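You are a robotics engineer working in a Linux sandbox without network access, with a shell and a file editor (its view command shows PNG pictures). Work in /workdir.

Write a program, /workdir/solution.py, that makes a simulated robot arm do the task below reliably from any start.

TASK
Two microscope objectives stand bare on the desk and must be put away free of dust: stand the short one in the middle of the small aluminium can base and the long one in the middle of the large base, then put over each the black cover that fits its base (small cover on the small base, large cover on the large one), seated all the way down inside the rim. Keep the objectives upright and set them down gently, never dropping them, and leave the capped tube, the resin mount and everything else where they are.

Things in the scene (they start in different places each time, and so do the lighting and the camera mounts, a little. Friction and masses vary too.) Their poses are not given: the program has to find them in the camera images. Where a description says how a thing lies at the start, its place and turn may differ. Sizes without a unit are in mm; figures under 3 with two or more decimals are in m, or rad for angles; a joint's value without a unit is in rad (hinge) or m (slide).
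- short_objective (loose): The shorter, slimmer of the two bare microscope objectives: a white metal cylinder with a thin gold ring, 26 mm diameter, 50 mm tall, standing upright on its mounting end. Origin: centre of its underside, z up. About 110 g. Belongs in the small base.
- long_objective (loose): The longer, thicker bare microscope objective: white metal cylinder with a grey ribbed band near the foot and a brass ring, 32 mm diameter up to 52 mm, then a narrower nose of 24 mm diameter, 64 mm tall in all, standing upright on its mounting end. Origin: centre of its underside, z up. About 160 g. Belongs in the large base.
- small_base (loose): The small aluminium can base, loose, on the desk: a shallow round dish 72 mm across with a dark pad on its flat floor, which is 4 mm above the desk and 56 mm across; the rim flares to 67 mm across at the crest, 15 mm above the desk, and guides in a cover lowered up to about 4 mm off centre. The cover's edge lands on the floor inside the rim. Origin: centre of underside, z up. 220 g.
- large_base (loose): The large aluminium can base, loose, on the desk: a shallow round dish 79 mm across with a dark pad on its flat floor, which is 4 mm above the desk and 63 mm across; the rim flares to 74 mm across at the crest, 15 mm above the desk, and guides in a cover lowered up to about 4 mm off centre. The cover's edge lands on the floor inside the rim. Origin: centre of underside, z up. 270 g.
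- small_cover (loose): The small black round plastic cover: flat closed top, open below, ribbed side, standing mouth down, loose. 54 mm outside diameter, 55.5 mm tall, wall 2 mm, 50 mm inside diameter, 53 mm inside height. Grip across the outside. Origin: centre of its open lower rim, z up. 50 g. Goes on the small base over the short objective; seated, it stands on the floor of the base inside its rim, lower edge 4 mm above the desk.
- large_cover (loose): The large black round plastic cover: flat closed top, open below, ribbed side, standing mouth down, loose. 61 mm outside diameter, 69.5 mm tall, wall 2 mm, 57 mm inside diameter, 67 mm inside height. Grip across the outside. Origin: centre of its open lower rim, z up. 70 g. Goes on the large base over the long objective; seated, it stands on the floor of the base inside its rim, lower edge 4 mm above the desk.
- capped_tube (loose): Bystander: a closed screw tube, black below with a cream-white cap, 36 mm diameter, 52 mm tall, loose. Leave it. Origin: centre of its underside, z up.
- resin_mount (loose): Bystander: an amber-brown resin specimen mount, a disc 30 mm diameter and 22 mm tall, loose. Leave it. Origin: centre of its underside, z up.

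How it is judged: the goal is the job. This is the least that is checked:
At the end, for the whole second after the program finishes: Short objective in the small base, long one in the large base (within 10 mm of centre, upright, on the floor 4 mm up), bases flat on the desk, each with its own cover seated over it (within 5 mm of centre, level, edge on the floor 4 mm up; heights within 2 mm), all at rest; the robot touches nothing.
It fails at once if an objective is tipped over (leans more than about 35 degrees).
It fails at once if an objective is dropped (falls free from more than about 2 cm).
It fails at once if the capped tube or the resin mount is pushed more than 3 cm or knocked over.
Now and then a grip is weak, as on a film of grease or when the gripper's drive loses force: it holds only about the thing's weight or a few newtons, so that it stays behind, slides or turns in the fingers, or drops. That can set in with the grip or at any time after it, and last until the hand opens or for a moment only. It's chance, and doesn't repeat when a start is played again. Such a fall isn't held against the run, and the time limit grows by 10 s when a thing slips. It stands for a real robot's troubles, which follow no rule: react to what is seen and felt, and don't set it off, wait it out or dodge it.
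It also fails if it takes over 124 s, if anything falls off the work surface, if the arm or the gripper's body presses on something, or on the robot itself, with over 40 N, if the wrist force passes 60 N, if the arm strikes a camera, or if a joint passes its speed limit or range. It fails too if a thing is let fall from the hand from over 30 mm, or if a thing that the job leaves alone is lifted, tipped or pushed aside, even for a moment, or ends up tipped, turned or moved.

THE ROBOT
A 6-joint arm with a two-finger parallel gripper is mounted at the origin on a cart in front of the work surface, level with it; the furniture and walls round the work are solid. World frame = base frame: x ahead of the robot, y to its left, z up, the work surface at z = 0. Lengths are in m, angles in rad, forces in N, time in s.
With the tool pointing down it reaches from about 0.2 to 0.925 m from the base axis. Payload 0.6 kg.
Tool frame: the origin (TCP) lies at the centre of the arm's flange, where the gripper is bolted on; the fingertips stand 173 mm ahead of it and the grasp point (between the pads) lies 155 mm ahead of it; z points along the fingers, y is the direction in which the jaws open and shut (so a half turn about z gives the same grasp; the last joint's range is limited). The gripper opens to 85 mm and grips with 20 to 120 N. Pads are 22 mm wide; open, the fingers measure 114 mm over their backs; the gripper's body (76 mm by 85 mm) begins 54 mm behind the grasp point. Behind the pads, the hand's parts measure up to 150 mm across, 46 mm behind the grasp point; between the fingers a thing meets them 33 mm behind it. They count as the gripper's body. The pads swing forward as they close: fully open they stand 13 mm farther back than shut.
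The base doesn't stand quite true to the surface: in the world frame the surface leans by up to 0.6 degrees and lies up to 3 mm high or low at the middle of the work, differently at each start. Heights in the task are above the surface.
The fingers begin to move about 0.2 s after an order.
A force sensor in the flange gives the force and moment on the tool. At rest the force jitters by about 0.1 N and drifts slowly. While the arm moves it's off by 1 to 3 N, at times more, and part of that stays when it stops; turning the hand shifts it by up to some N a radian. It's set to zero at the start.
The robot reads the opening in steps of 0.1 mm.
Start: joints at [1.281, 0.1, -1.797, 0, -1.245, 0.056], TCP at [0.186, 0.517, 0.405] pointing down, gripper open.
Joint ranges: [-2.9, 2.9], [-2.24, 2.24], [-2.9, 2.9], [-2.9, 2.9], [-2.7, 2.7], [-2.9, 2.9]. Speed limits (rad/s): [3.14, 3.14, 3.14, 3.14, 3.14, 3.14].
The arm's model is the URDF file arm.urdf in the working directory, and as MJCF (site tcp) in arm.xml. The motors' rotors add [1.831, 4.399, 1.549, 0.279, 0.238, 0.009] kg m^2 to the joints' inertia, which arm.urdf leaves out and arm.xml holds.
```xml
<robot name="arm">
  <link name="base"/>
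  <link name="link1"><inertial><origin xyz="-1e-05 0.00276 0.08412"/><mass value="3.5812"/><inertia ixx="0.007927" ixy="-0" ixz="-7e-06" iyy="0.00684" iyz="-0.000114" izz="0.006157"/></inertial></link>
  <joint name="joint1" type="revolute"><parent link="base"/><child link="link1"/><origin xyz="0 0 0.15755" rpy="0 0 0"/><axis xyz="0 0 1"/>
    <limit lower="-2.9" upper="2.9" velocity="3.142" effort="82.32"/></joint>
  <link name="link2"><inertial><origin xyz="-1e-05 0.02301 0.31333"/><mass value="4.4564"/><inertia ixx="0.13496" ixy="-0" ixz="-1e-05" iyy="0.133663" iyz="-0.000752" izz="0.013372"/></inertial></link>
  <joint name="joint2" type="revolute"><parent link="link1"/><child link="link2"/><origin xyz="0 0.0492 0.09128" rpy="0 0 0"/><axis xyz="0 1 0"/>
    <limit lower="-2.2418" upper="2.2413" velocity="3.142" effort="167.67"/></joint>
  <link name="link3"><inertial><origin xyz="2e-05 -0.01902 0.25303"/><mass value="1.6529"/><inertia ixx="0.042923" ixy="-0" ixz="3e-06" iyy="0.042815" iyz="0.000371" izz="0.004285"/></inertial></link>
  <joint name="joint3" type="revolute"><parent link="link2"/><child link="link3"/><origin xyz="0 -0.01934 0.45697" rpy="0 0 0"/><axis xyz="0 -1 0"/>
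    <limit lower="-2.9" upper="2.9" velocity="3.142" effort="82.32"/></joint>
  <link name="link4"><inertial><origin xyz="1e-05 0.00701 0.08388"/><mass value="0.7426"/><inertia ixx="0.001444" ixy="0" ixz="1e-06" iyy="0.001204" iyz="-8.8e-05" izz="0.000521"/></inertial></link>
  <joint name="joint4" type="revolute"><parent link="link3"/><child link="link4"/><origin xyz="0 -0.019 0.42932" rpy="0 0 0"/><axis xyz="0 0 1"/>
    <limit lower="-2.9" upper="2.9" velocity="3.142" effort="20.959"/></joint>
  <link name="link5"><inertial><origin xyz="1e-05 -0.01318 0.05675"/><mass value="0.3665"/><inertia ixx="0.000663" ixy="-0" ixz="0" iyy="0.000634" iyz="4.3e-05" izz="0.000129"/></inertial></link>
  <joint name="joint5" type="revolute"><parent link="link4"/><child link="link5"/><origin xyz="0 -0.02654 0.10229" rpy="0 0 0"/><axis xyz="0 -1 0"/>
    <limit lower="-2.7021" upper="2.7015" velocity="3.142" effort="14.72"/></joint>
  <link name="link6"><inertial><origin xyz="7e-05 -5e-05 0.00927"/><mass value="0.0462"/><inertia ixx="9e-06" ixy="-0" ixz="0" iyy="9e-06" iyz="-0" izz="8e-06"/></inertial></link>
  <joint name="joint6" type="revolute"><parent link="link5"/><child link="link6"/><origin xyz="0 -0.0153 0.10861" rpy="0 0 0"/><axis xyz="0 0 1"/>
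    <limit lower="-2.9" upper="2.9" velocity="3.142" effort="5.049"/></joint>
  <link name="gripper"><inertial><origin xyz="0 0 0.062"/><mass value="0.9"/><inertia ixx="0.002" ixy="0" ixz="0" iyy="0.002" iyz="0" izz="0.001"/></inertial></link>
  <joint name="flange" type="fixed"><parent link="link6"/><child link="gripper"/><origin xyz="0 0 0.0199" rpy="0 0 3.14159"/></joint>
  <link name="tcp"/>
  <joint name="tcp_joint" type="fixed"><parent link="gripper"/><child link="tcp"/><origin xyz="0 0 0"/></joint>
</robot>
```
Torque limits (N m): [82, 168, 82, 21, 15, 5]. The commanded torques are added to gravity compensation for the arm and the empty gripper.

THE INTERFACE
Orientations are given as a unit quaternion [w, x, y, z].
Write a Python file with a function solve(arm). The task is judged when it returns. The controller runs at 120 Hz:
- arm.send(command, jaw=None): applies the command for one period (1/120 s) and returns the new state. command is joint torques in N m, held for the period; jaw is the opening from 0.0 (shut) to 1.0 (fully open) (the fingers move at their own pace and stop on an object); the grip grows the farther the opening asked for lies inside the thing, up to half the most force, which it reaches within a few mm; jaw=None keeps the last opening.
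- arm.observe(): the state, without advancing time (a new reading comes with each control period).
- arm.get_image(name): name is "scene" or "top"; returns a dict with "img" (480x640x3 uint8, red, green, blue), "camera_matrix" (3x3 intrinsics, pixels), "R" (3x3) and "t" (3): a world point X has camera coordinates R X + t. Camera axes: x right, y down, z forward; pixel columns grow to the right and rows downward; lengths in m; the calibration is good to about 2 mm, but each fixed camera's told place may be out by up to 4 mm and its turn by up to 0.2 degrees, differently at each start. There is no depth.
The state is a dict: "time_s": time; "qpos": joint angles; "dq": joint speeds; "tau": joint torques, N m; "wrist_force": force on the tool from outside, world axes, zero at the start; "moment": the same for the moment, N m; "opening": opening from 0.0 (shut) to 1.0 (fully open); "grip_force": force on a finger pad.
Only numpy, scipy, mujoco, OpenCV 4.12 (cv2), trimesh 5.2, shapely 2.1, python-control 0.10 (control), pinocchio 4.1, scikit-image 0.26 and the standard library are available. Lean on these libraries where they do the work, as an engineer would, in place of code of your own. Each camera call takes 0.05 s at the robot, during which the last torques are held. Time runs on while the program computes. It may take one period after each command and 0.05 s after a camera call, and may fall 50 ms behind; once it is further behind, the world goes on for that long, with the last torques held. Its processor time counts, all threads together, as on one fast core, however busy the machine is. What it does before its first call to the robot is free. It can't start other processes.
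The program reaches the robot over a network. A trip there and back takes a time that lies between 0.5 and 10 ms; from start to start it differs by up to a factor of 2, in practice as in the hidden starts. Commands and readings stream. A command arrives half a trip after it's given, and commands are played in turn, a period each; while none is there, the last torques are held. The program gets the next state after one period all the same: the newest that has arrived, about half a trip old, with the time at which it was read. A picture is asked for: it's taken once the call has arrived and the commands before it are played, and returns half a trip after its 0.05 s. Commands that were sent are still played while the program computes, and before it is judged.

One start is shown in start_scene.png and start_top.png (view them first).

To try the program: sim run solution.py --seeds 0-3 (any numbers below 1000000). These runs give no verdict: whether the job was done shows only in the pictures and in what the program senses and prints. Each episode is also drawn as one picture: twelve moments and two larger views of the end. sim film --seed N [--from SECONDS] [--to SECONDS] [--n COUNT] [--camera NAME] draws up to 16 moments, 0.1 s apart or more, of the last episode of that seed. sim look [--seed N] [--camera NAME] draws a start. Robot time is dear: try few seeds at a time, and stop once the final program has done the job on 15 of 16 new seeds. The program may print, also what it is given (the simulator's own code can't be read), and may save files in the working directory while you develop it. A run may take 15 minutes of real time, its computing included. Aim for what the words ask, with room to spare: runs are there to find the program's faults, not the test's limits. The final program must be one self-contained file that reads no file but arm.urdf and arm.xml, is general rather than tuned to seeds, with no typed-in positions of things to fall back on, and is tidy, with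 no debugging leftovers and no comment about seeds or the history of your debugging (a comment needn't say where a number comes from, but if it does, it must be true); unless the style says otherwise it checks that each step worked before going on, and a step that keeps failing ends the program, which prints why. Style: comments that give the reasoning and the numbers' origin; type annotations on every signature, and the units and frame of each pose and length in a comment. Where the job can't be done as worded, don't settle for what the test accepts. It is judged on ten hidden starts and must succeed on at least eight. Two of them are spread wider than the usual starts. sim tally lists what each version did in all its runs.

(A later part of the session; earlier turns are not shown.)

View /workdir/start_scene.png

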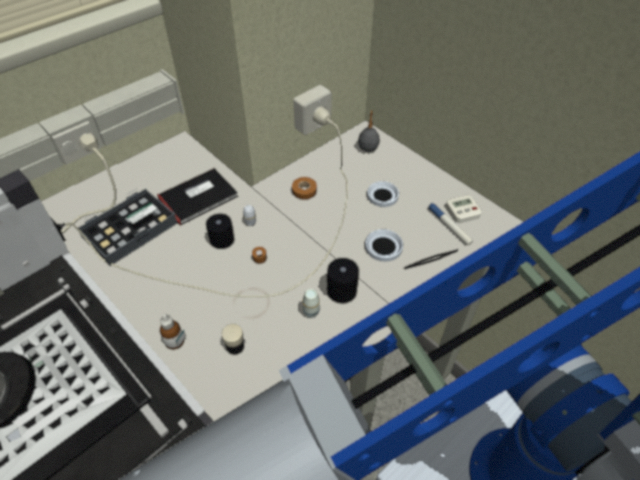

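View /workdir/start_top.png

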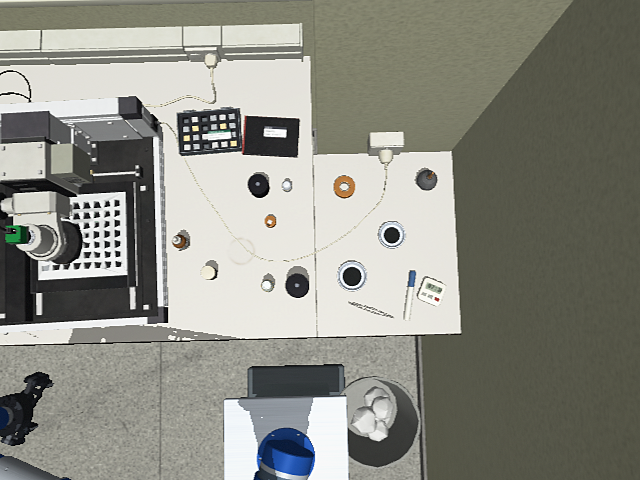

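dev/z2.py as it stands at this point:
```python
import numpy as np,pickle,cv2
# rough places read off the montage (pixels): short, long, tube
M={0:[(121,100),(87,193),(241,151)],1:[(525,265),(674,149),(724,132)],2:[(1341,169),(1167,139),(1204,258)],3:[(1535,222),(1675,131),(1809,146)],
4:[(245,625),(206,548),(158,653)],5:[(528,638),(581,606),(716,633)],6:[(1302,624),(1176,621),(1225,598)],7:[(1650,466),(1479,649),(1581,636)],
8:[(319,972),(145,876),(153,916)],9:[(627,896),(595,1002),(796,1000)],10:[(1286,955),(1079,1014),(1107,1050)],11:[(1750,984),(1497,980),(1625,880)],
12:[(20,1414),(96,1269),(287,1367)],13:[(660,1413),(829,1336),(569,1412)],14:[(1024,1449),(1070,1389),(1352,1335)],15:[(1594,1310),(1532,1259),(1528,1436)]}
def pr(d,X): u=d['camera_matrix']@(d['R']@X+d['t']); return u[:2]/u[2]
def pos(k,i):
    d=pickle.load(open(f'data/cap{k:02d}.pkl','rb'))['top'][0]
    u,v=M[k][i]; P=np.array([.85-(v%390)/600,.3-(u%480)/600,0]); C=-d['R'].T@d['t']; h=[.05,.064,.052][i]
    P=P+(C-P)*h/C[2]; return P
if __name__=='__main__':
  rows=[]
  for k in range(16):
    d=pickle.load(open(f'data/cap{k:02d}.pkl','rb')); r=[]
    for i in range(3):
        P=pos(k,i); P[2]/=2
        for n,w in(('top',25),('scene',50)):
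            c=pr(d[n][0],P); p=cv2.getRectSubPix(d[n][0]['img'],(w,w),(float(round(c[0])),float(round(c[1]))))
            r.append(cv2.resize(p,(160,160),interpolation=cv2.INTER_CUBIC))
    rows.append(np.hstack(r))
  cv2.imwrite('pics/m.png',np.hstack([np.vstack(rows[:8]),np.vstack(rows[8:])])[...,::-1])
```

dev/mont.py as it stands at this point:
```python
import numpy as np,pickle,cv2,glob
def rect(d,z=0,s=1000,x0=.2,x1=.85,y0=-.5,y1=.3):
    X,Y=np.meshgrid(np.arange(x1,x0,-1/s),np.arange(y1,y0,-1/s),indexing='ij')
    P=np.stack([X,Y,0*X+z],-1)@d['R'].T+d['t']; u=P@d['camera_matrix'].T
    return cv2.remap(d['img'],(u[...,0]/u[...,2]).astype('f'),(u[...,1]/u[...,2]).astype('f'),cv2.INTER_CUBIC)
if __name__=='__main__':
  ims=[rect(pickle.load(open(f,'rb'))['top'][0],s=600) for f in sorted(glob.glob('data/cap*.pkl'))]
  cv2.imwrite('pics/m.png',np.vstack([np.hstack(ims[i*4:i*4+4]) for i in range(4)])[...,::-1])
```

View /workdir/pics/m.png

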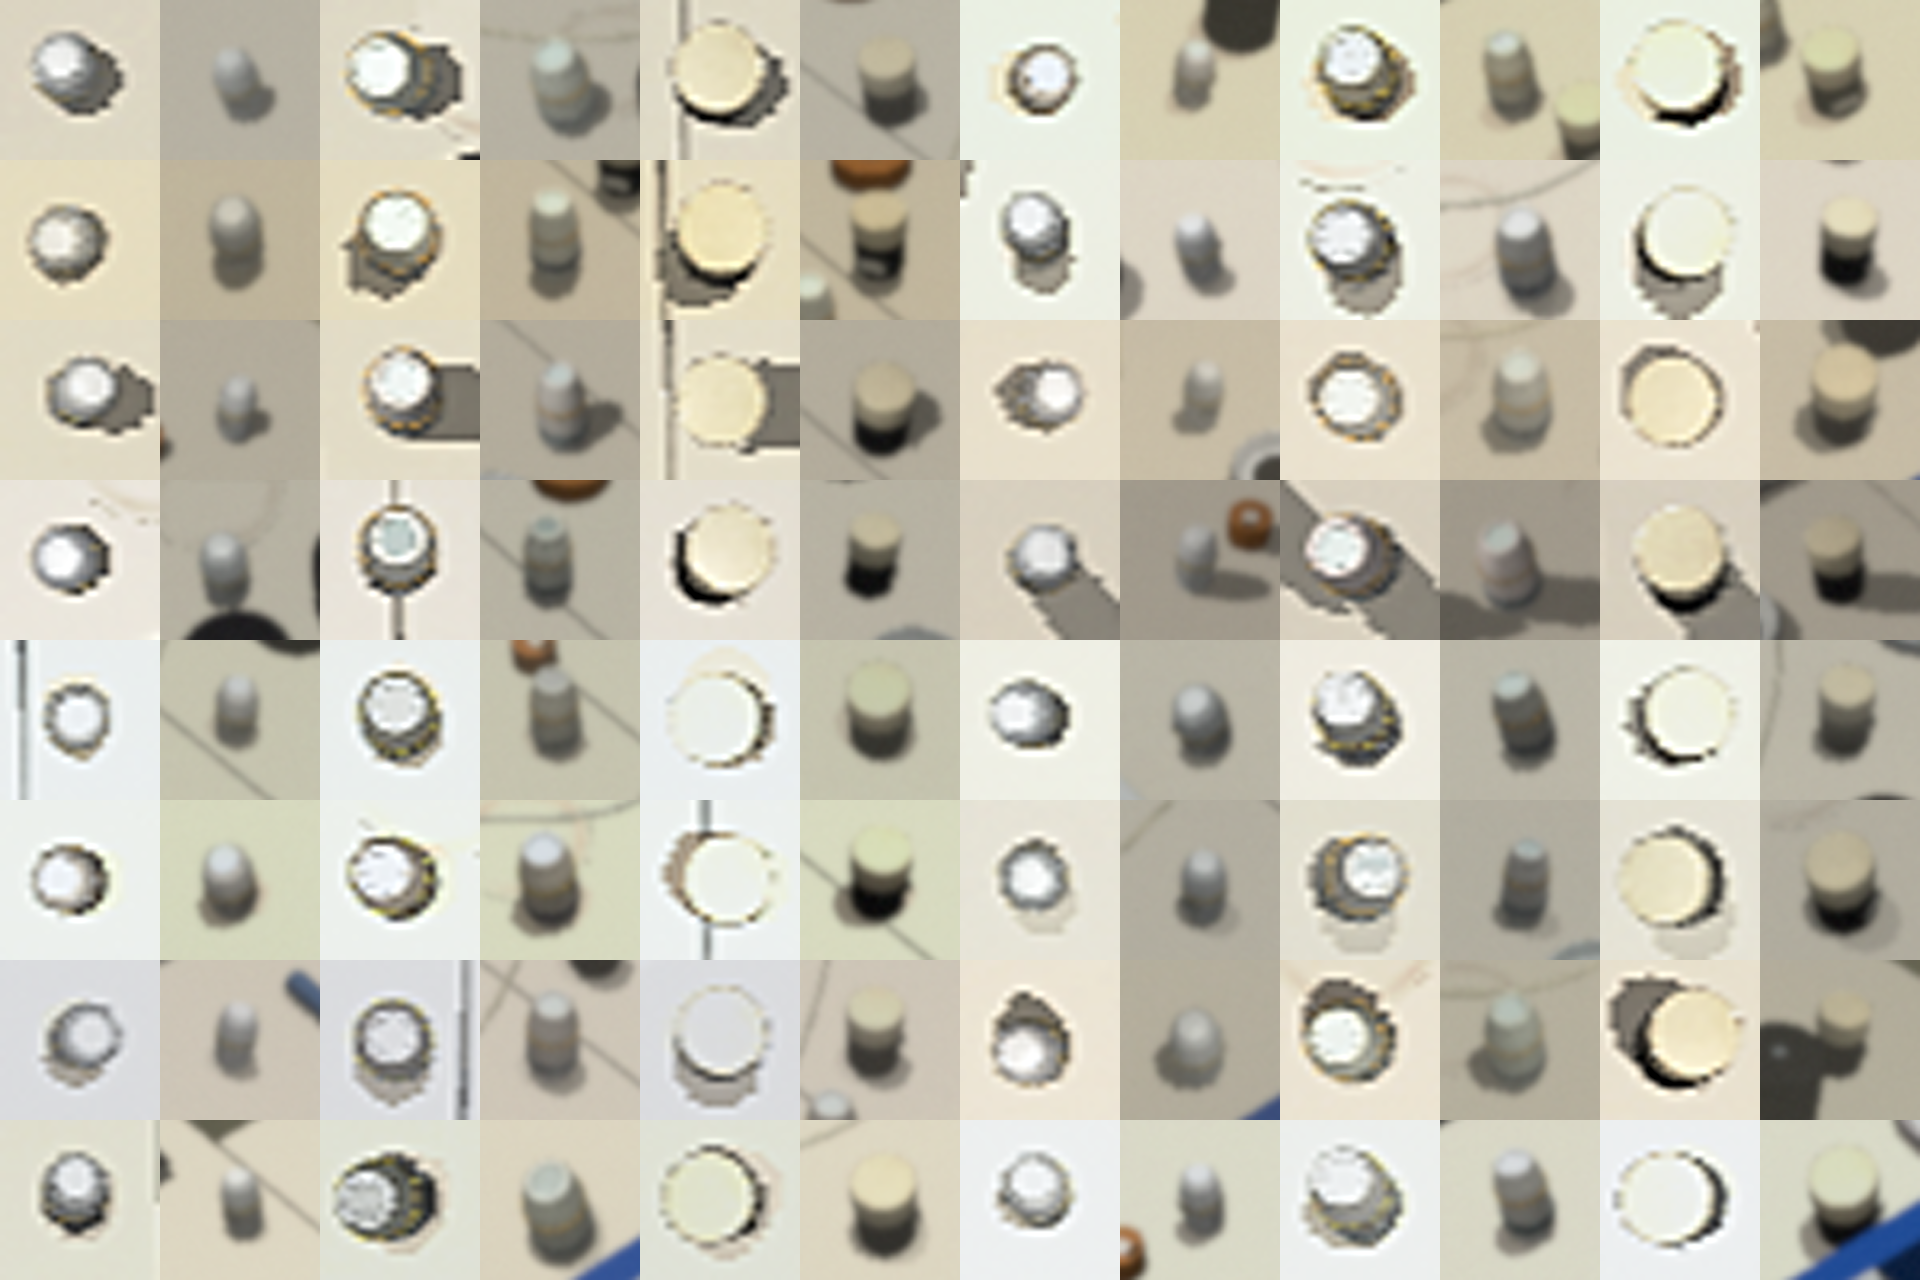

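```bash
cd /workdir; cat > dev/ident.py <<'E'
import numpy as np, pickle, mujoco, os
from scipy.spatial.transform import Rotation as Rot
DT=1/120
m=mujoco.MjModel.from_xml_path('arm.xml'); m.opt.gravity[:]=0; m.opt.disableflags|=mujoco.mjtDisableBit.mjDSBL_CONSTRAINT
d=mujoco.MjData(m)
def fk(q):
    d.qpos[:]=q; mujoco.mj_kinematics(m,d); R=d.site_xmat[0].reshape(3,3).copy(); return d.site_xpos[0]+.155*R[:,2],R
def ik(q,p,n=2):
    c,s=np.cos(p[3]),np.sin(p[3]); Rd=np.array([[c,s,0],[s,-c,0],[0,0,-1]])
    for _ in range(n):
        x,R=fk(q); mujoco.mj_comPos(m,d); J=np.zeros((6,6)); mujoco.mj_jac(m,d,J[:3],J[3:],x,m.site_bodyid[0])
        E=Rd@R.T; w=.5*np.array([E[2,1]-E[1,2],E[0,2]-E[2,0],E[1,0]-E[0,1]])
        q=q+np.linalg.solve(J,np.r_[p[:3]-x,w])
    return q
def solve(arm):
    S=arm.observe(); x,R=fk(S['qpos']); print(x,R)
    st=dict(s=S,q=S['qpos'].copy(),v=np.zeros(6),I=np.zeros(6),p=np.r_[x,np.arctan2(R[1,0],R[0,0])]); L=[]
    st['q']=ik(st['q'],st['p'],5)
    W=np.array([16,16,16,18,18,22.])
    def step(p,jaw=None):
        q=ik(st['q'],p); v=(q-st['q'])/DT; a=(v-st['v'])/DT; st.update(q=q,v=v,p=p); s=st['s']
        e=q-2*v*DT-s['qpos']; st['I']+=e*DT*4
        d.qpos[:]=s['qpos']; d.qvel[:]=v; d.qacc[:]=a+W*W*(e+st['I'])+1.6*W*(v-1.5*a*DT-s['dq']); mujoco.mj_inverse(m,d); u=d.qfrc_inverse.copy()
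        st['s']=s=arm.send(u,jaw); L.append(dict(s,u=u,qd=q,vd=v,ad=a,p=p,x=fk(s['qpos'])[0]))
    def pol(p): a=np.arctan2(p[1],p[0]); return np.array([np.hypot(p[0],p[1]),a,p[2],p[3]-a])
    def mv(g,T,hold=.4):
        a=pol(st['p']); 
        for t in np.arange(1,T*120+1)/(T*120):
            k=a+(g-a)*t**3*(10-15*t+6*t*t); step(np.array([k[0]*np.cos(k[1]),k[0]*np.sin(k[1]),k[2],k[3]+k[1]]))
        for _ in range(int(hold*120)): step(st['p'])
    a=pol(st['p']); print(a); y=a[3]
    mv(np.array([.3,a[1],.2,y]),1.); mv(np.array([.3,-.87,.18,y]),2.)
    im={n:[arm.get_image(n)] for n in('top','scene')}
    mv(np.array([.65,-.3,.16,y+1]),1.5); mv(np.array([.5,.2,.14,y-1]),1.5)
    for j in (0.,.5,1.):
        for _ in range(130): step(st['p'],j)
        im['j%g'%j]={n:arm.get_image(n) for n in('top','scene')}
    mv(np.array([.5,.2,.2,y-1]),.6)
    for _ in range(240): step(st['p']-[0,0,.02*DT,0])
    for _ in range(60): step(st['p'])
    pickle.dump((L,im),open('/workdir/data/ident.pkl','wb'))
E
sim run dev/ident.py --seeds 0; python -c "import matplotlib; print(1)"; ls pics
```

```text
seed 0: ran (16.17 s, 0.05 s of it while the program computed)
  peaks (forces smoothed over 0.04 s; joint_speed as a share of its limit): {'wrist_N': 1.37, 'joint_speed': 0.78}
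  printed:
    [0.18620705 0.51686633 0.24876242] [[ 3.38958596e-01  9.40801105e-01 -5.91926660e-04]
     [ 9.40799411e-01 -3.38959109e-01 -1.78646876e-03]
     [-1.88135071e-03  4.86546883e-05 -9.99998229e-01]]
    [ 5.49384987e-01  1.22500925e+00  2.48762424e-01 -2.33036689e-05]
seed 0 drawn, picture: /workdir/pics/film_19_0.png
1 run
1
film_19_0.png
look_1.png
look_2.png
look_3.png
m.png
z11.png
z4.png
```

```bash
cd /workdir; cat > dev/pl.py <<'E'
import pickle,numpy as np,matplotlib,cv2; matplotlib.use('Agg'); import matplotlib.pyplot as P
L,im=pickle.load(open('data/ident.pkl','rb')); g=lambda k:np.array([l[k] for l in L]); t=g('time_s')
f,a=P.subplots(7,1,figsize=(18,18))
a[0].plot(t,1e3*(g('x')-g('p')[:,:3])); a[0].set_ylim(-4,4); a[1].plot(t,g('qd')-g('qpos')); a[1].set_ylim(-.03,.03);a[2].plot(t,g('u')); a[2].set_ylim(-6,6); a[3].plot(t,g('wrist_force')); a[4].plot(t,g('opening')); a[4].plot(t,g('grip_force')/50); a[5].plot(t,g('vd')); a[6].plot(t,g('moment'))
for x in a: x.grid()
P.tight_layout(); P.savefig('pics/p.png',dpi=90)
import mujoco
m=mujoco.MjModel.from_xml_path('arm.xml'); m.opt.gravity[:]=0; d=mujoco.MjData(m); U=[]
for l in L:
    d.qpos[:]=l['qpos']; d.qvel[:]=l['vd']; d.qacc[:]=l['ad']; mujoco.mj_inverse(m,d); U.append(d.qfrc_inverse.copy())
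U=np.array(U); r=g('u')-U
f,a=P.subplots(2,3,figsize=(18,10))
for j in range(6): a.flat[j].plot(g('dq')[:,j],r[:,j],'.',ms=2); a.flat[j].grid()
P.tight_layout(); P.savefig('pics/p2.png',dpi=80)
cv2.imwrite('pics/m.png',np.vstack([np.hstack([im[n][0]['img'] for n in('top','scene')]),np.hstack([im['j0.5'][n]['img'] for n in('top','scene')])])[...,::-1])
print(np.unique(np.round(np.diff(t),4),return_counts=True))
E
python dev/pl.py
```

View /workdir/pics/p.png

View /workdir/pics/p2.png

View /workdir/pics/m.png

View /workdir/pics/film_19_0.png

```text
(array([0.0083, 0.0084, 0.125 ]), array([1144,  573,    4]))
```

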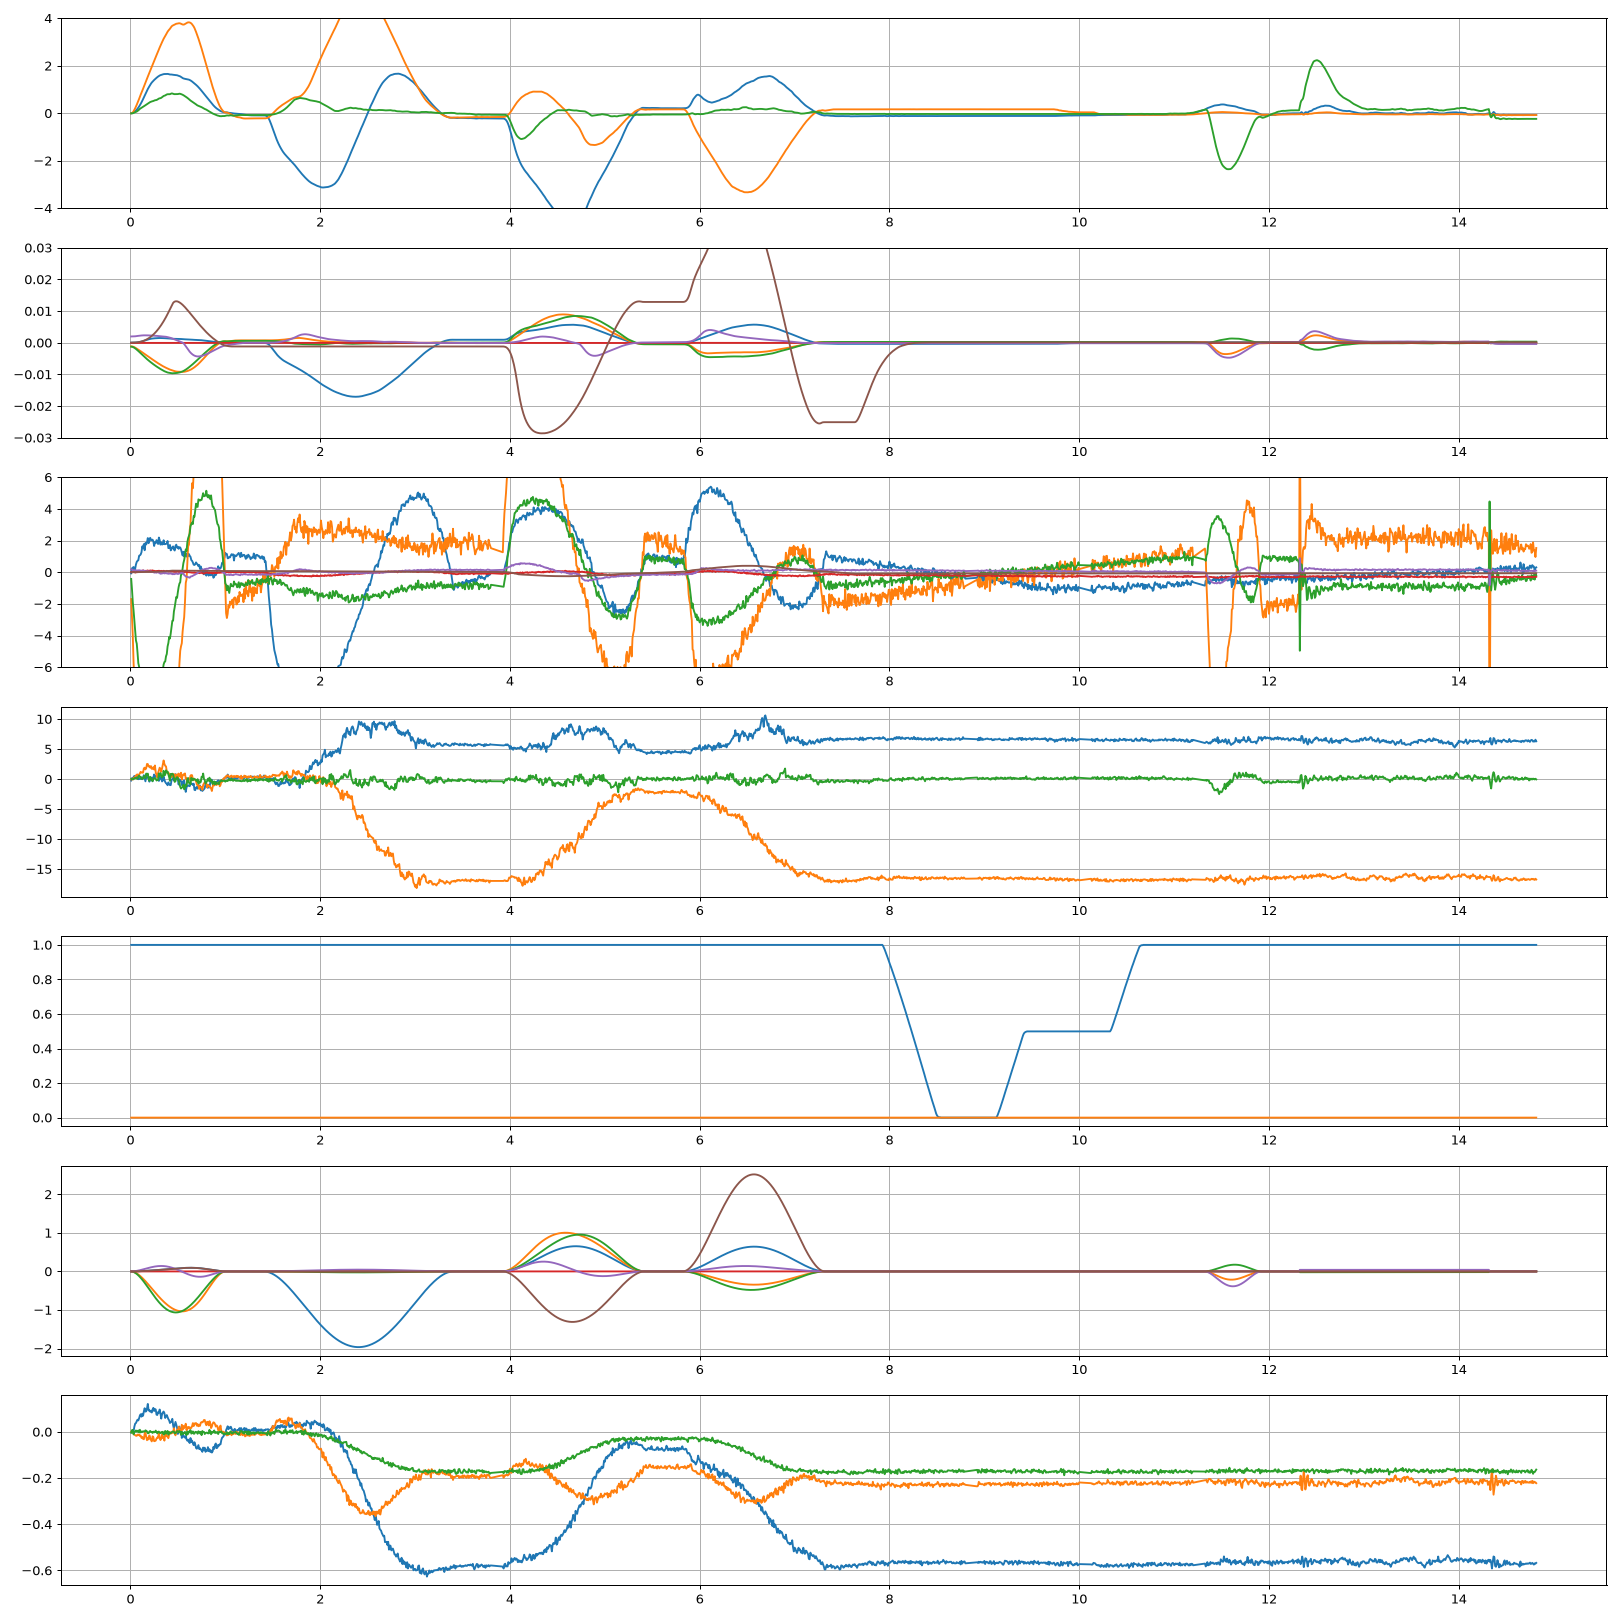

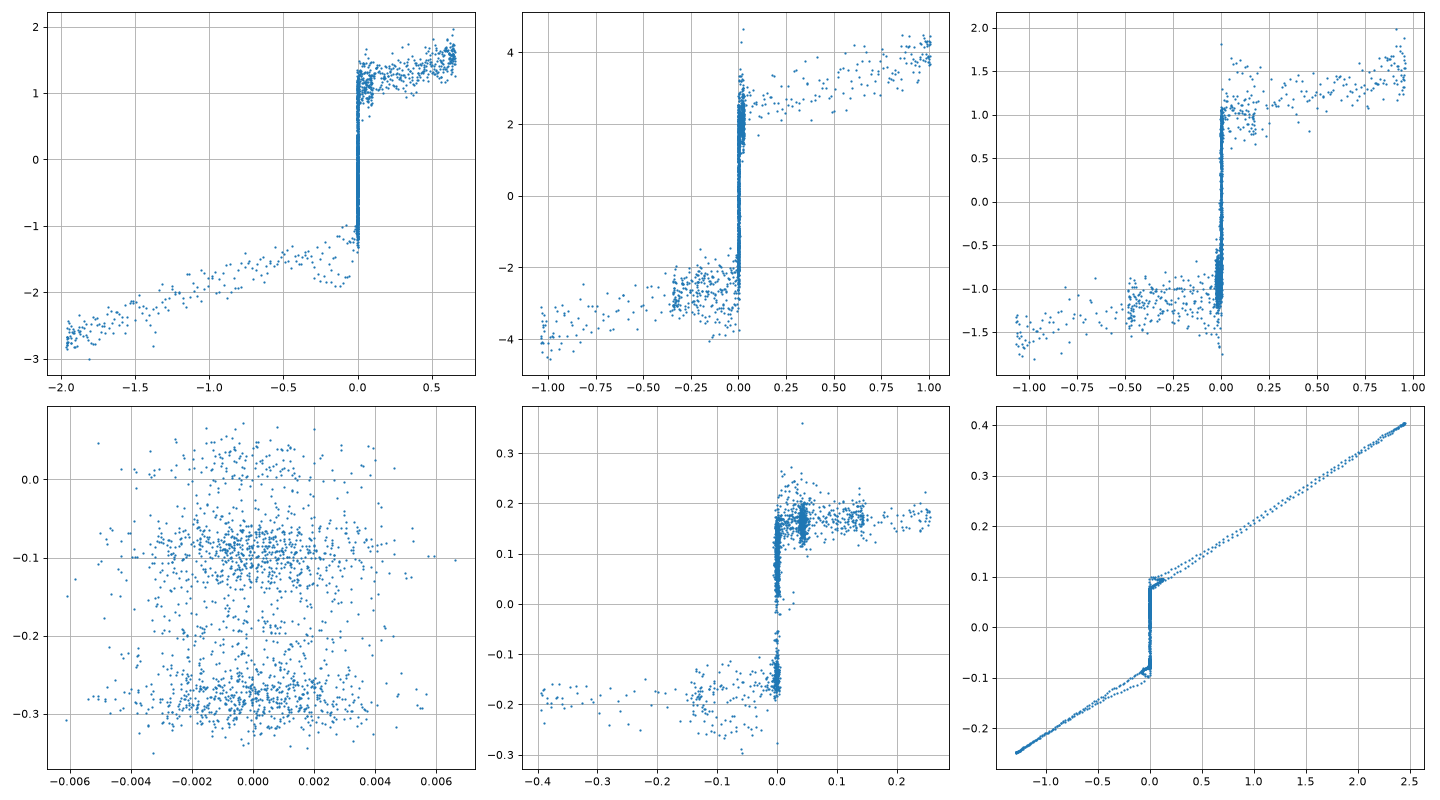

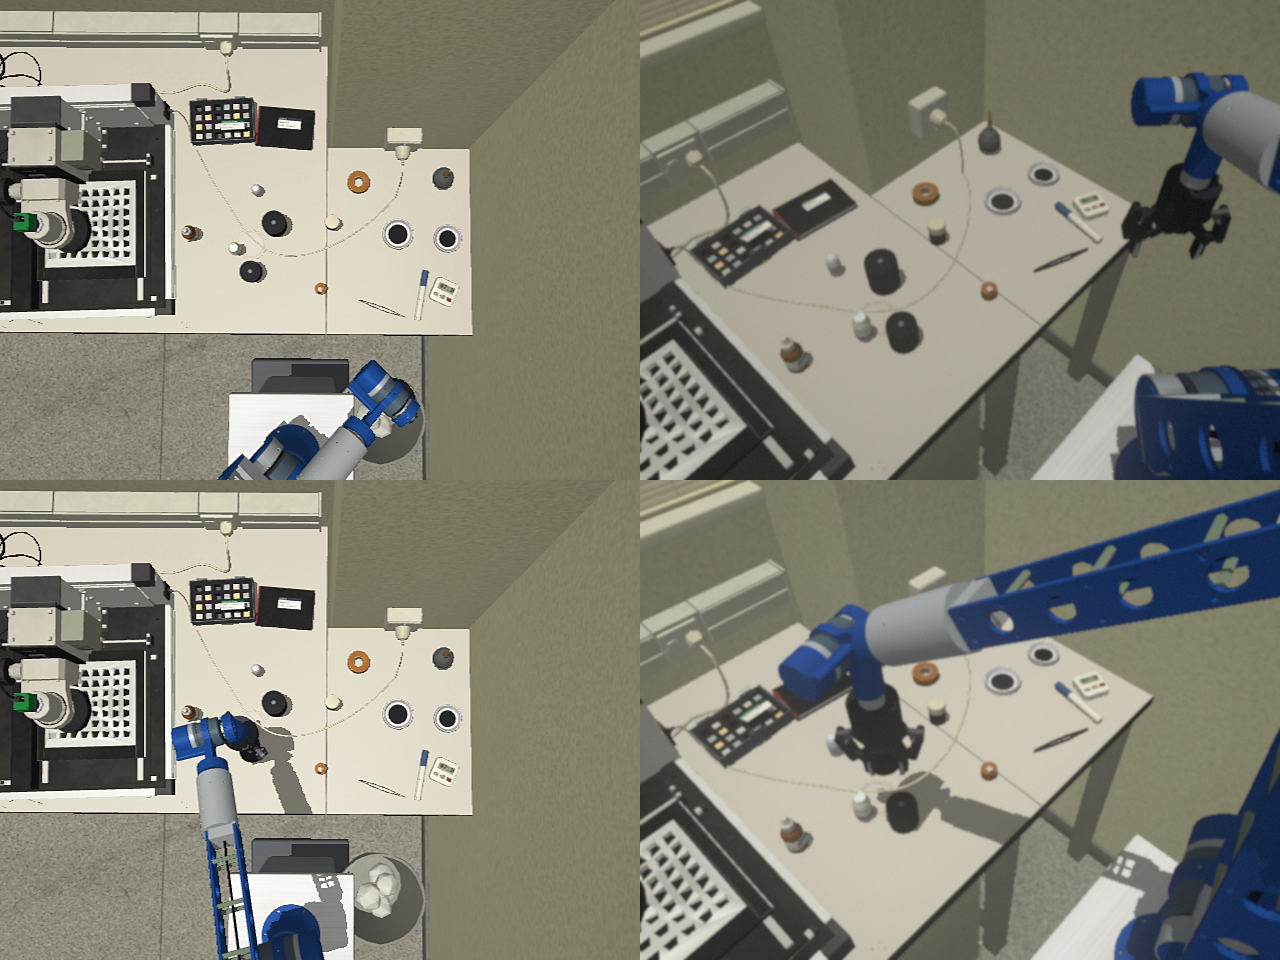

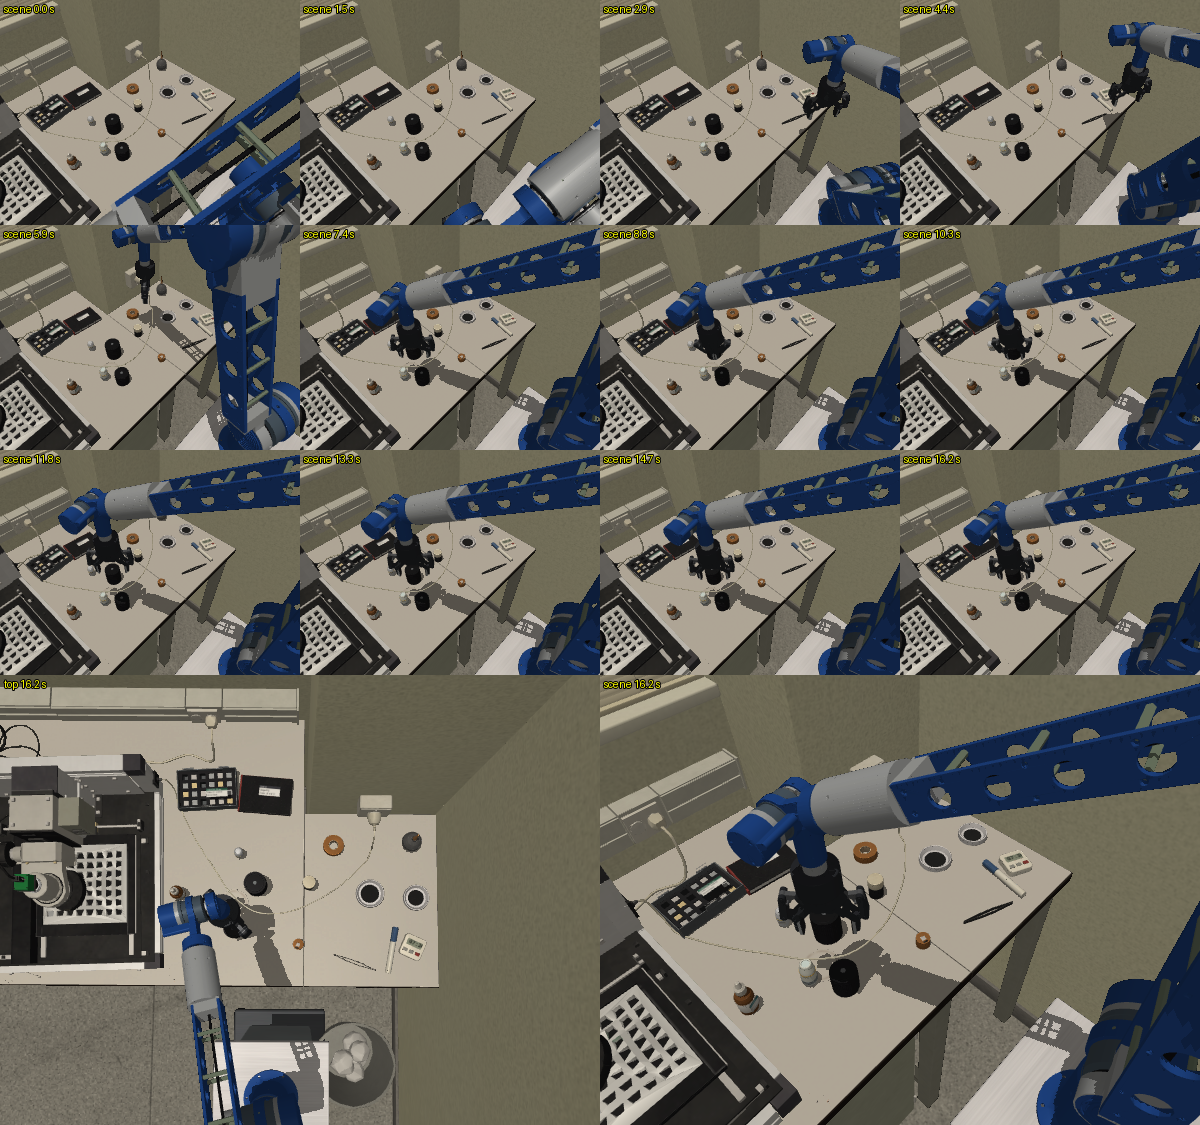

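```bash
cd /workdir; cat > dev/vis.py <<'E'
from __future__ import annotations
import itertools
from dataclasses import dataclass, field, replace
import cv2
import numpy as np
from scipy import ndimage
from scipy.optimize import least_squares
from scipy.spatial.transform import Rotation
from skimage.feature import peak_local_max
Array = np.ndarray
MM = 1e-3
class Failure(Exception): pass
#BEGIN
# ---------------------------------------------------------------------------
# The things
# ---------------------------------------------------------------------------

Colour = tuple[float, float, float]  # red, green, blue as shares of the bare desk's
# A band of a turned shape, in mm above the thing's underside and from its axis:
# (bottom, top, radius at bottom, radius at top, bore at bottom, bore at top, colour).
Band = tuple[float, float, float, float, float, float, Colour]

# Sizes come from the task; colours and the details it omits (pads, tapers, dots) are
# read off camera pictures. Matching ignores brightness and contrast, so they can be rough.
BLACK, LID, SIDE = (0.1, 0.1, 0.12), (0.2, 0.2, 0.23), (0.55, 0.56, 0.6)
SLOPE, FACE = (0.75, 0.76, 0.82), (1.05, 1.08, 1.17)
FLOOR = 4 * MM  # a base's floor above the desk, m


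@dataclass(frozen=True)
class Kind:
    """Shape and looks of one thing."""

    name: str
    radius: float  # greatest radius, m
    height: float  # m
    mark: float  # height of the face that locates it best from above, m
    bands: tuple[Band, ...]
    grip: float = 0.0  # height of the grasp point above its underside, m


def base_kind(name: str, radius: float, pad: float) -> Kind:
    """A dish of the given outer and pad radius (mm); the rim is alike on both."""
    return Kind(name, radius * MM, 15 * MM, FLOOR, (
        (0, 4, radius, radius, 0, 0, SIDE),
        (4, 4, radius - 8, radius - 8, 0, 0, FACE),
        (4, 4, pad, pad, 0, 0, LID),
        (4, 15, radius, radius, radius - 8, radius - 2.5, SLOPE),
        (15, 15, radius, radius, radius - 2.5, radius - 2.5, (0.95, 0.96, 1.03))))


def cover_kind(name: str, radius: float, height: float) -> Kind:
    """A cover (mm). Gripped 19 mm below its top, the palm and the base's rim stay clear."""
    return Kind(name, radius * MM, height * MM, height * MM, (
        (0, height, radius, radius, 0, 0, BLACK),
        (height, height, radius, radius, 0, 0, LID),
        (height, height, 4.5, 4.5, 0, 0, SIDE)), (height - 19) * MM)


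# The objectives' grip heights keep the fingertips (18 mm lower) above the rim (11 mm
# above the floor) and the palm (33 mm higher) off the lens.
SHORT = Kind("short objective", 13 * MM, 50 * MM, 50 * MM, (
    (0, 40, 13, 13, 0, 0, SIDE),
    (40, 50, 13, 8, 0, 0, SLOPE),
    (50, 50, 8, 8, 0, 0, FACE)), 34 * MM)
LONG = Kind("long objective", 16 * MM, 64 * MM, 64 * MM, (
    (0, 52, 16, 16, 0, 0, SIDE),
    (52, 52, 16, 16, 0, 0, SLOPE),
    (52, 64, 12, 12, 0, 0, SIDE),
    (64, 64, 11, 11, 0, 0, FACE)), 39 * MM)
SMALL_BASE, LARGE_BASE = base_kind("small base", 36, 22), base_kind("large base", 39.5, 25)
SMALL_COVER, LARGE_COVER = cover_kind("small cover", 27, 55.5), cover_kind("large cover", 30.5, 69.5)
TUBE = Kind("capped tube", 18 * MM, 52 * MM, 52 * MM, (
    (0, 34, 17, 17, 0, 0, BLACK),
    (34, 52, 18, 18, 0, 0, (0.6, 0.58, 0.5)),
    (52, 52, 18, 18, 0, 0, (1.05, 1.03, 0.92))))
MOUNT = Kind("resin mount", 15 * MM, 22 * MM, 22 * MM, (
    (0, 22, 15, 15, 0, 0, (0.45, 0.27, 0.15)),
    (22, 22, 15, 15, 0, 0, (0.9, 0.55, 0.25)),
    (22, 22, 5, 5, 0, 0, (0.95, 0.9, 0.9))))
BASE_OF = {SHORT: SMALL_BASE, LONG: LARGE_BASE, SMALL_COVER: SMALL_BASE, LARGE_COVER: LARGE_BASE}
# Look-alikes are found together, the plainest things first.
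FAMILIES = ((SMALL_COVER, LARGE_COVER), (SMALL_BASE, LARGE_BASE), (MOUNT,), (SHORT, LONG), (TUBE,))

# ---------------------------------------------------------------------------
# Seeing
# ---------------------------------------------------------------------------

# The map: the part of the desk plane that the arm works in, world frame, m.
CELL = 3 * MM
MAP_X, MAP_Y = np.arange(0.24, 0.90, CELL), np.arange(-0.54, 0.40, CELL)
MAP = np.stack(np.meshgrid(MAP_X, MAP_Y, indexing="ij"), axis=-1)
CIRCLE = np.array([[np.cos(a), np.sin(a), 0.0] for a in np.linspace(0, 2 * np.pi, 32, endpoint=False)])
# Brightness and two colour differences, the latter boosted as the desk is so neutral.
OPPONENT = np.array([[1 / 3, 1 / 3, 1 / 3], [1.0, 0.0, -1.0], [-0.5, 1.0, -0.5]], np.float32)


@dataclass(frozen=True)
class Camera:
    """A pinhole camera: a world point X (m) has camera coordinates R X + t."""

    K: Array
    R: Array
    t: Array

    def project(self, points: Array) -> Array:
        """Pixels of world points (m)."""
        rays = (points @ self.R.T + self.t) @ self.K.T
        return rays[..., :2] / rays[..., 2:]

    def lift(self, pixel: Array, z: float) -> Array:
        """World x, y (m) of the point at world height z (m) seen at a pixel."""
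        eye, ray = -self.R.T @ self.t, self.R.T @ np.linalg.solve(self.K, np.append(pixel, 1.0))
        return (eye + ray * (z - eye[2]) / ray[2])[:2]

    def refit(self, points: Array, pixels: Array, noise: float) -> Camera:
        """The likeliest true camera, given world points (m) seen at pixels (+- noise).

        The priors, 3 mm and 0.15 degrees, are a little under the task's error bounds.
        """
        def moved(change: Array) -> Camera:
            turn = Rotation.from_rotvec(change[3:] * np.radians(0.15)).as_matrix()
            return Camera(self.K, turn @ self.R, turn @ self.t + change[:3] * 3 * MM)

        def misfit(change: Array) -> Array:
            return np.append((moved(change).project(points) - pixels) / noise, change)

        return moved(least_squares(misfit, np.zeros(6)).x)


@dataclass(frozen=True)
class Sighting:
    """Where a thing was seen and how well it matched."""

    xy: Array  # its axis, world frame, m
    rise: float = 0.0  # its underside above the desk, m
    score: float = 0.0  # correlation with its drawing, mean of the two views
    scene_pixel: Array | None = None  # its mark in the scene picture


class World:
    """What is known of the desk: its plane, the things on it and the clutter."""

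    def __init__(self) -> None:
        self.plane = np.zeros(3)  # world z of the desk = plane . (1, x, y), m
        self.cameras: dict[str, Camera] = {}
        self.pictures: dict[str, Array] = {}  # in OPPONENT colours, the desk being (1, 0, 0)
        self.things: dict[Kind, Sighting] = {}
        self.clutter = np.zeros(MAP.shape[:2])  # height above the desk per map cell, m

    def point(self, xy: Array, height: float) -> Array:
        """World position of the spot `height` (m) above the desk at world x, y (m)."""
        z = self.plane[0] + xy @ self.plane[1:] + height
        return np.concatenate([xy, np.asarray(z)[..., None]], axis=-1)

    def mark(self, kind: Kind, seen: Sighting) -> Array:
        """World position (m) of the middle of a thing's marking face."""
        return self.point(seen.xy, seen.rise + kind.mark)

    def add_picture(self, name: str, shot: dict[str, Array]) -> None:
        """Store a picture with the light's colour divided out."""
        self.cameras.setdefault(name, Camera(shot["camera_matrix"], shot["R"], shot["t"]))
        image = shot["img"].astype(np.float32)
        samples = self.flatten(name, image, 0.0)[::4, ::4].reshape(-1, 3)
        brightness = samples.sum(axis=1)
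        # Bare desk fills about half of the map, and is its brighter half.
        desk = np.median(samples[brightness > np.percentile(brightness, 55)], axis=0)
        self.pictures[name] = cv2.transform(image, OPPONENT / desk)

    def flatten(self, name: str, image: Array, height: float) -> Array:
        """A camera's image resampled onto the map, at `height` (m) above the desk."""
        corners = MAP[[0, 0, -1, -1], [0, -1, 0, -1]]
        cells = (corners - MAP[0, 0])[:, ::-1] / CELL
        pixels = self.cameras[name].project(self.point(corners, height))
        warp = cv2.getPerspectiveTransform(pixels.astype(np.float32), cells.astype(np.float32))
        return cv2.warpPerspective(image, warp, (len(MAP_Y), len(MAP_X)))

    def draw(self, name: str, things: dict[Kind, Sighting], corner: Array, size: int) -> tuple[Array, Array]:
        """Draw things into a square window of a camera's picture, `corner` its first pixel.

        Returns the colours and, per pixel, the index of the thing seen there (-1: none).
        Both cameras look down, so painting thin slices from the bottom up hides correctly.
        """
        fine = 3  # samples per pixel and axis
        slices = []
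        for index, (kind, seen) in enumerate(things.items()):
            for z0, z1, r0, r1, bore0, bore1, colour in kind.bands:
                share = np.linspace(0, 1, 1 + int(np.ceil((z1 - z0) / 3)))
                heights = seen.rise + (z0 + share * (z1 - z0)) * MM
                radii = np.stack([r0 + share * (r1 - r0), bore0 + share * (bore1 - bore0)], axis=1) * MM
                centres = self.point(np.tile(seen.xy, (len(share), 1)), heights)
                rings = self.cameras[name].project(centres[:, None, None] + radii[..., None, None] * CIRCLE)
                # Fixed point with 4 fractional bits, as fillPoly takes it.
                rings = np.rint(((rings - corner + 0.5) * fine - 0.5) * 16).astype(np.int32)
                paint = (*(OPPONENT @ colour).tolist(), index)
                slices += [(z, list(ring[:2 if bore1 else 1]), paint) for z, ring in zip(heights, rings)]
        canvas = np.empty((size * fine, size * fine, 4), np.float32)
        canvas[:] = (1, 0, 0, -1)
        for _, outlines, paint in sorted(slices, key=lambda item: item[0]):
            cv2.fillPoly(canvas, outlines, paint, shift=4)
        colours = cv2.resize(canvas, (size, size), interpolation=cv2.INTER_AREA)[..., :3]
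        return np.ascontiguousarray(colours), canvas[1::fine, 1::fine, 3].astype(int)

    def match(self, name: str, kind: Kind, seen: Sighting, reach: int) -> tuple[float, Array]:
        """Slide a thing's drawing up to `reach` pixels over a picture.

        Returns the best correlation and the pixel at which that puts the thing's mark.
        """
        camera = self.cameras[name]
        middle = self.point(seen.xy, seen.rise + kind.height / 2)
        scale = camera.K[0, 0] / (camera.R @ middle + camera.t)[2]  # pixels per m
        half = int(np.hypot(kind.radius, kind.height / 2) * scale) + 4
        centre = np.rint(camera.project(middle))
        near = {k: s for k, s in self.things.items() if k is not kind and np.linalg.norm(s.xy - seen.xy) < 0.11}
        drawing, owner = self.draw(name, {kind: seen, **near}, centre - half, 2 * half + 1)
        if name == "scene":
            drawing = cv2.GaussianBlur(drawing, (0, 0), 1.0)  # that camera is out of focus
        # Compare the thing and a narrow border, which keeps most of its shadow out, and
        # skip what stands taller, so that a base isn't located by the thing standing in it.
        taller = [i for i, other in enumerate(near, 1) if other.height > kind.height]
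        mask = ndimage.binary_dilation(owner == 0, iterations=2) & ~ndimage.binary_dilation(np.isin(owner, taller))
        mark = camera.project(self.mark(kind, seen))
        if mask.sum() < 20:
            return 0.0, mark
        width = 2 * (half + reach) + 1
        window = cv2.getRectSubPix(self.pictures[name], (width, width), tuple(centre))
        scores = cv2.matchTemplate(window, drawing, cv2.TM_CCOEFF_NORMED, mask=mask.astype(np.float32))
        scores = np.nan_to_num(scores, posinf=0.0, neginf=0.0)
        row, col = np.add(np.unravel_index(scores[1:-1, 1:-1].argmax(), (2 * reach - 1,) * 2), 1)
        shift = [col + vertex(scores[row, col - 1:col + 2]), row + vertex(scores[row - 1:row + 2, col])]
        return float(scores[row, col]), mark + shift - reach

    def examine(self, kind: Kind, xy: Array) -> Sighting:
        """Fit a thing near world x, y (m): the sharp top view places it, both judge it."""
        base = self.things.get(BASE_OF.get(kind))
        inside = base is not None and np.linalg.norm(base.xy - xy) < 0.02
        seen = Sighting(xy, FLOOR if inside else 0.0)
        for reach in (4, 2):
            top_score, pixel = self.match("top", kind, seen, reach)
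            seen = replace(seen, xy=self.cameras["top"].lift(pixel, self.mark(kind, seen)[2]))
        # The cameras' told poses can disagree by some 12 mm, which is 6 scene pixels.
        scene_score, pixel = self.match("scene", kind, seen, 7)
        return replace(seen, score=(top_score + scene_score) / 2, scene_pixel=pixel)

    def candidates(self, kind: Kind) -> list[Array]:
        """World x, y (m) of the few free spots that look most like a thing from above."""
        half = int(kind.radius / CELL) + 3
        radius = np.hypot(*np.mgrid[-half:half + 1, -half:half + 1]) * CELL / MM
        plan = np.ones((*radius.shape, 3))
        for _, _, outer, _, bore, _, colour in kind.bands:
            share = (np.clip(0.5 + (outer - radius) / 3, 0, 1) - np.clip((bore - radius) / 3, 0, 1))[..., None]
            plan += share * (colour - plan)
        flat = self.flatten("top", self.pictures["top"], kind.mark)
        scores = cv2.matchTemplate(flat, (plan @ OPPONENT.T).astype(np.float32), cv2.TM_CCOEFF_NORMED)
        spots = [MAP[i + half, j + half] for i, j in peak_local_max(scores, min_distance=5, num_peaks=14)]
        taken = {k: s for k, s in self.things.items() if k is not kind and k is not BASE_OF.get(kind)}
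        return [xy for xy in spots
                if all(np.linalg.norm(xy - s.xy) > k.radius + kind.radius / 2 for k, s in taken.items())][:6]

    def find(self, family: tuple[Kind, ...]) -> None:
        """Search the desk for look-alikes and give each the spot that suits them all best."""
        options = [[self.examine(kind, xy) for xy in self.candidates(kind)] for kind in family]
        self.options = options
        choices = [choice for choice in itertools.product(*options)
                   if all(np.linalg.norm(a.xy - b.xy) > 0.025 for a, b in itertools.combinations(choice, 2))]
        best = max(choices, key=lambda choice: sum(seen.score for seen in choice), default=None)
        self.things.update(zip(family, best))


def vertex(three: Array) -> float:
    """Offset (samples) of the peak of the parabola through three neighbouring samples."""
    bend = three[0] - 2 * three[1] + three[2]
    return float(np.clip((three[0] - three[2]) / (2 * bend), -1, 1)) if bend < 0 else 0.0
#END
E
cat > dev/tv.py <<'E'
import sys,pickle,glob,time; sys.path.insert(0,'dev')
from vis import *; import z2
cv2.setNumThreads(1)
Ws=[]
for k,f in enumerate(sorted(glob.glob('data/cap*.pkl'))):
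    d=pickle.load(open(f,'rb')); w=World(); t=time.process_time(); s=''
    for n in('top','scene'): w.add_picture(n,d[n][0])
    for fam in FAMILIES:
        w.find(fam)
        for kind,o in zip(fam,w.options):
            me=w.things[kind]; oth=[x.score for x in o if np.linalg.norm(x.xy-me.xy)>.02]
            s+=' %s %.2f/%.2f#%d'%(kind.name[0]+kind.name.split()[1][0],me.score,max(oth+[0]),[x is me for x in o].index(True))
    print(k,s,'%.2fs'%(time.process_time()-t),[round(1e3*np.linalg.norm(w.things[K].xy-z2.pos(k,i)[:2])) for i,K in enumerate((SHORT,LONG,TUBE))] if k<16 else '')
    Ws.append(w)
pickle.dump(Ws,open('data/W.pkl','wb'))
E
OMP_NUM_THREADS=1 OPENBLAS_NUM_THREADS=1 python dev/tv.py
```

```text
0  sc 0.91/0.72#1 lc 0.92/0.74#2 sb 0.95/0.81#0 lb 0.96/0.79#0 rm 0.84/0.37#0 so 0.84/0.56#0 lo 0.80/0.74#1 ct 0.86/0.20#0 0.62s [4, 3, 2]
1  sc 0.90/0.82#0 lc 0.92/0.73#0 sb 0.93/0.77#0 lb 0.88/0.74#0 rm 0.88/0.41#0 so 0.84/0.49#0 lo 0.84/0.72#1 ct 0.84/0.41#3 0.63s [5, 3, 1]
2  sc 0.91/0.64#1 lc 0.90/0.65#2 sb 0.88/0.77#0 lb 0.91/0.70#0 rm 0.84/0.40#0 so 0.66/0.53#0 lo 0.72/0.45#1 ct 0.58/0.13#4 0.66s [5, 2, 0]
3  sc 0.94/0.75#0 lc 0.93/0.66#2 sb 0.94/0.78#0 lb 0.95/0.77#0 rm 0.89/0.39#0 so 0.92/0.74#0 lo 0.82/0.69#0 ct 0.94/0.55#0 0.65s [5, 4, 4]
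4  sc 0.96/0.72#1 lc 0.96/0.69#0 sb 0.95/0.80#0 lb 0.96/0.77#0 rm 0.88/0.50#0 so 0.89/0.70#0 lo 0.84/0.60#0 ct 0.79/0.50#0 0.66s [1, 2, 2]
5  sc 0.91/0.70#1 lc 0.90/0.65#2 sb 0.93/0.80#0 lb 0.94/0.74#0 rm 0.91/0.44#0 so 0.88/0.71#0 lo 0.83/0.66#0 ct 0.54/0.51#1 0.60s [6, 4, 5]
6  sc 0.94/0.77#1 lc 0.95/0.73#2 sb 0.92/0.79#0 lb 0.94/0.76#0 rm 0.90/0.45#0 so 0.88/0.67#0 lo 0.85/0.66#0 ct 0.47/0.46#1 0.66s [2, 1, 230]
7  sc 0.95/0.76#1 lc 0.89/0.66#2 sb 0.93/0.78#0 lb 0.94/0.75#0 rm 0.90/0.41#0 so 0.92/0.73#0 lo 0.86/0.69#1 ct 0.83/0.55#0 0.65s [4, 6, 2]
8  sc 0.96/0.72#1 lc 0.93/0.68#0 sb 0.95/0.80#0 lb 0.96/0.76#0 rm 0.91/0.50#0 so 0.89/0.68#0 lo 0.87/0.62#5 ct 0.89/0.48#4 0.64s [3, 4, 2]
9  sc 0.92/0.73#1 lc 0.91/0.70#2 sb 0.92/0.75#0 lb 0.94/0.74#0 rm 0.88/0.45#0 so 0.88/0.73#0 lo 0.85/0.49#0 ct 0.65/0.46#4 0.61s [5, 3, 506]
10  sc 0.93/0.73#0 lc 0.94/0.72#2 sb 0.92/0.78#0 lb 0.96/0.75#0 rm 0.90/0.38#0 so 0.84/0.62#0 lo 0.80/0.68#0 ct 0.73/0.47#0 0.61s [4, 1, 2]
11  sc 0.93/0.63#0 lc 0.93/0.64#0 sb 0.88/0.76#0 lb 0.89/0.74#0 rm 0.86/0.42#0 so 0.70/0.49#0 lo 0.78/0.49#5 ct 0.92/0.38#0 0.61s [3, 5, 1]
12  sc 0.94/0.74#1 lc 0.94/0.69#0 sb 0.93/0.80#0 lb 0.97/0.77#0 rm 0.88/0.49#0 so 0.91/0.67#0 lo 0.89/0.69#3 ct 0.86/0.52#1 0.62s [6, 4, 2]
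13  sc 0.96/0.76#1 lc 0.93/0.67#0 sb 0.94/0.78#0 lb 0.95/0.75#0 rm 0.90/0.44#0 so 0.89/0.52#0 lo 0.88/0.58#1 ct 0.91/0.57#0 0.62s [2, 1, 3]
14  sc 0.91/0.66#1 lc 0.87/0.70#2 sb 0.91/0.78#0 lb 0.95/0.75#0 rm 0.84/0.41#0 so 0.72/0.48#0 lo 0.73/0.57#0 ct 0.90/0.54#3 0.60s [5, 4, 2]
15  sc 0.92/0.74#1 lc 0.91/0.70#1 sb 0.92/0.79#0 lb 0.93/0.71#0 rm 0.89/0.51#0 so 0.85/0.60#0 lo 0.53/0.68#1 ct 0.47/0.44#0 0.60s [5, 283, 199]
```

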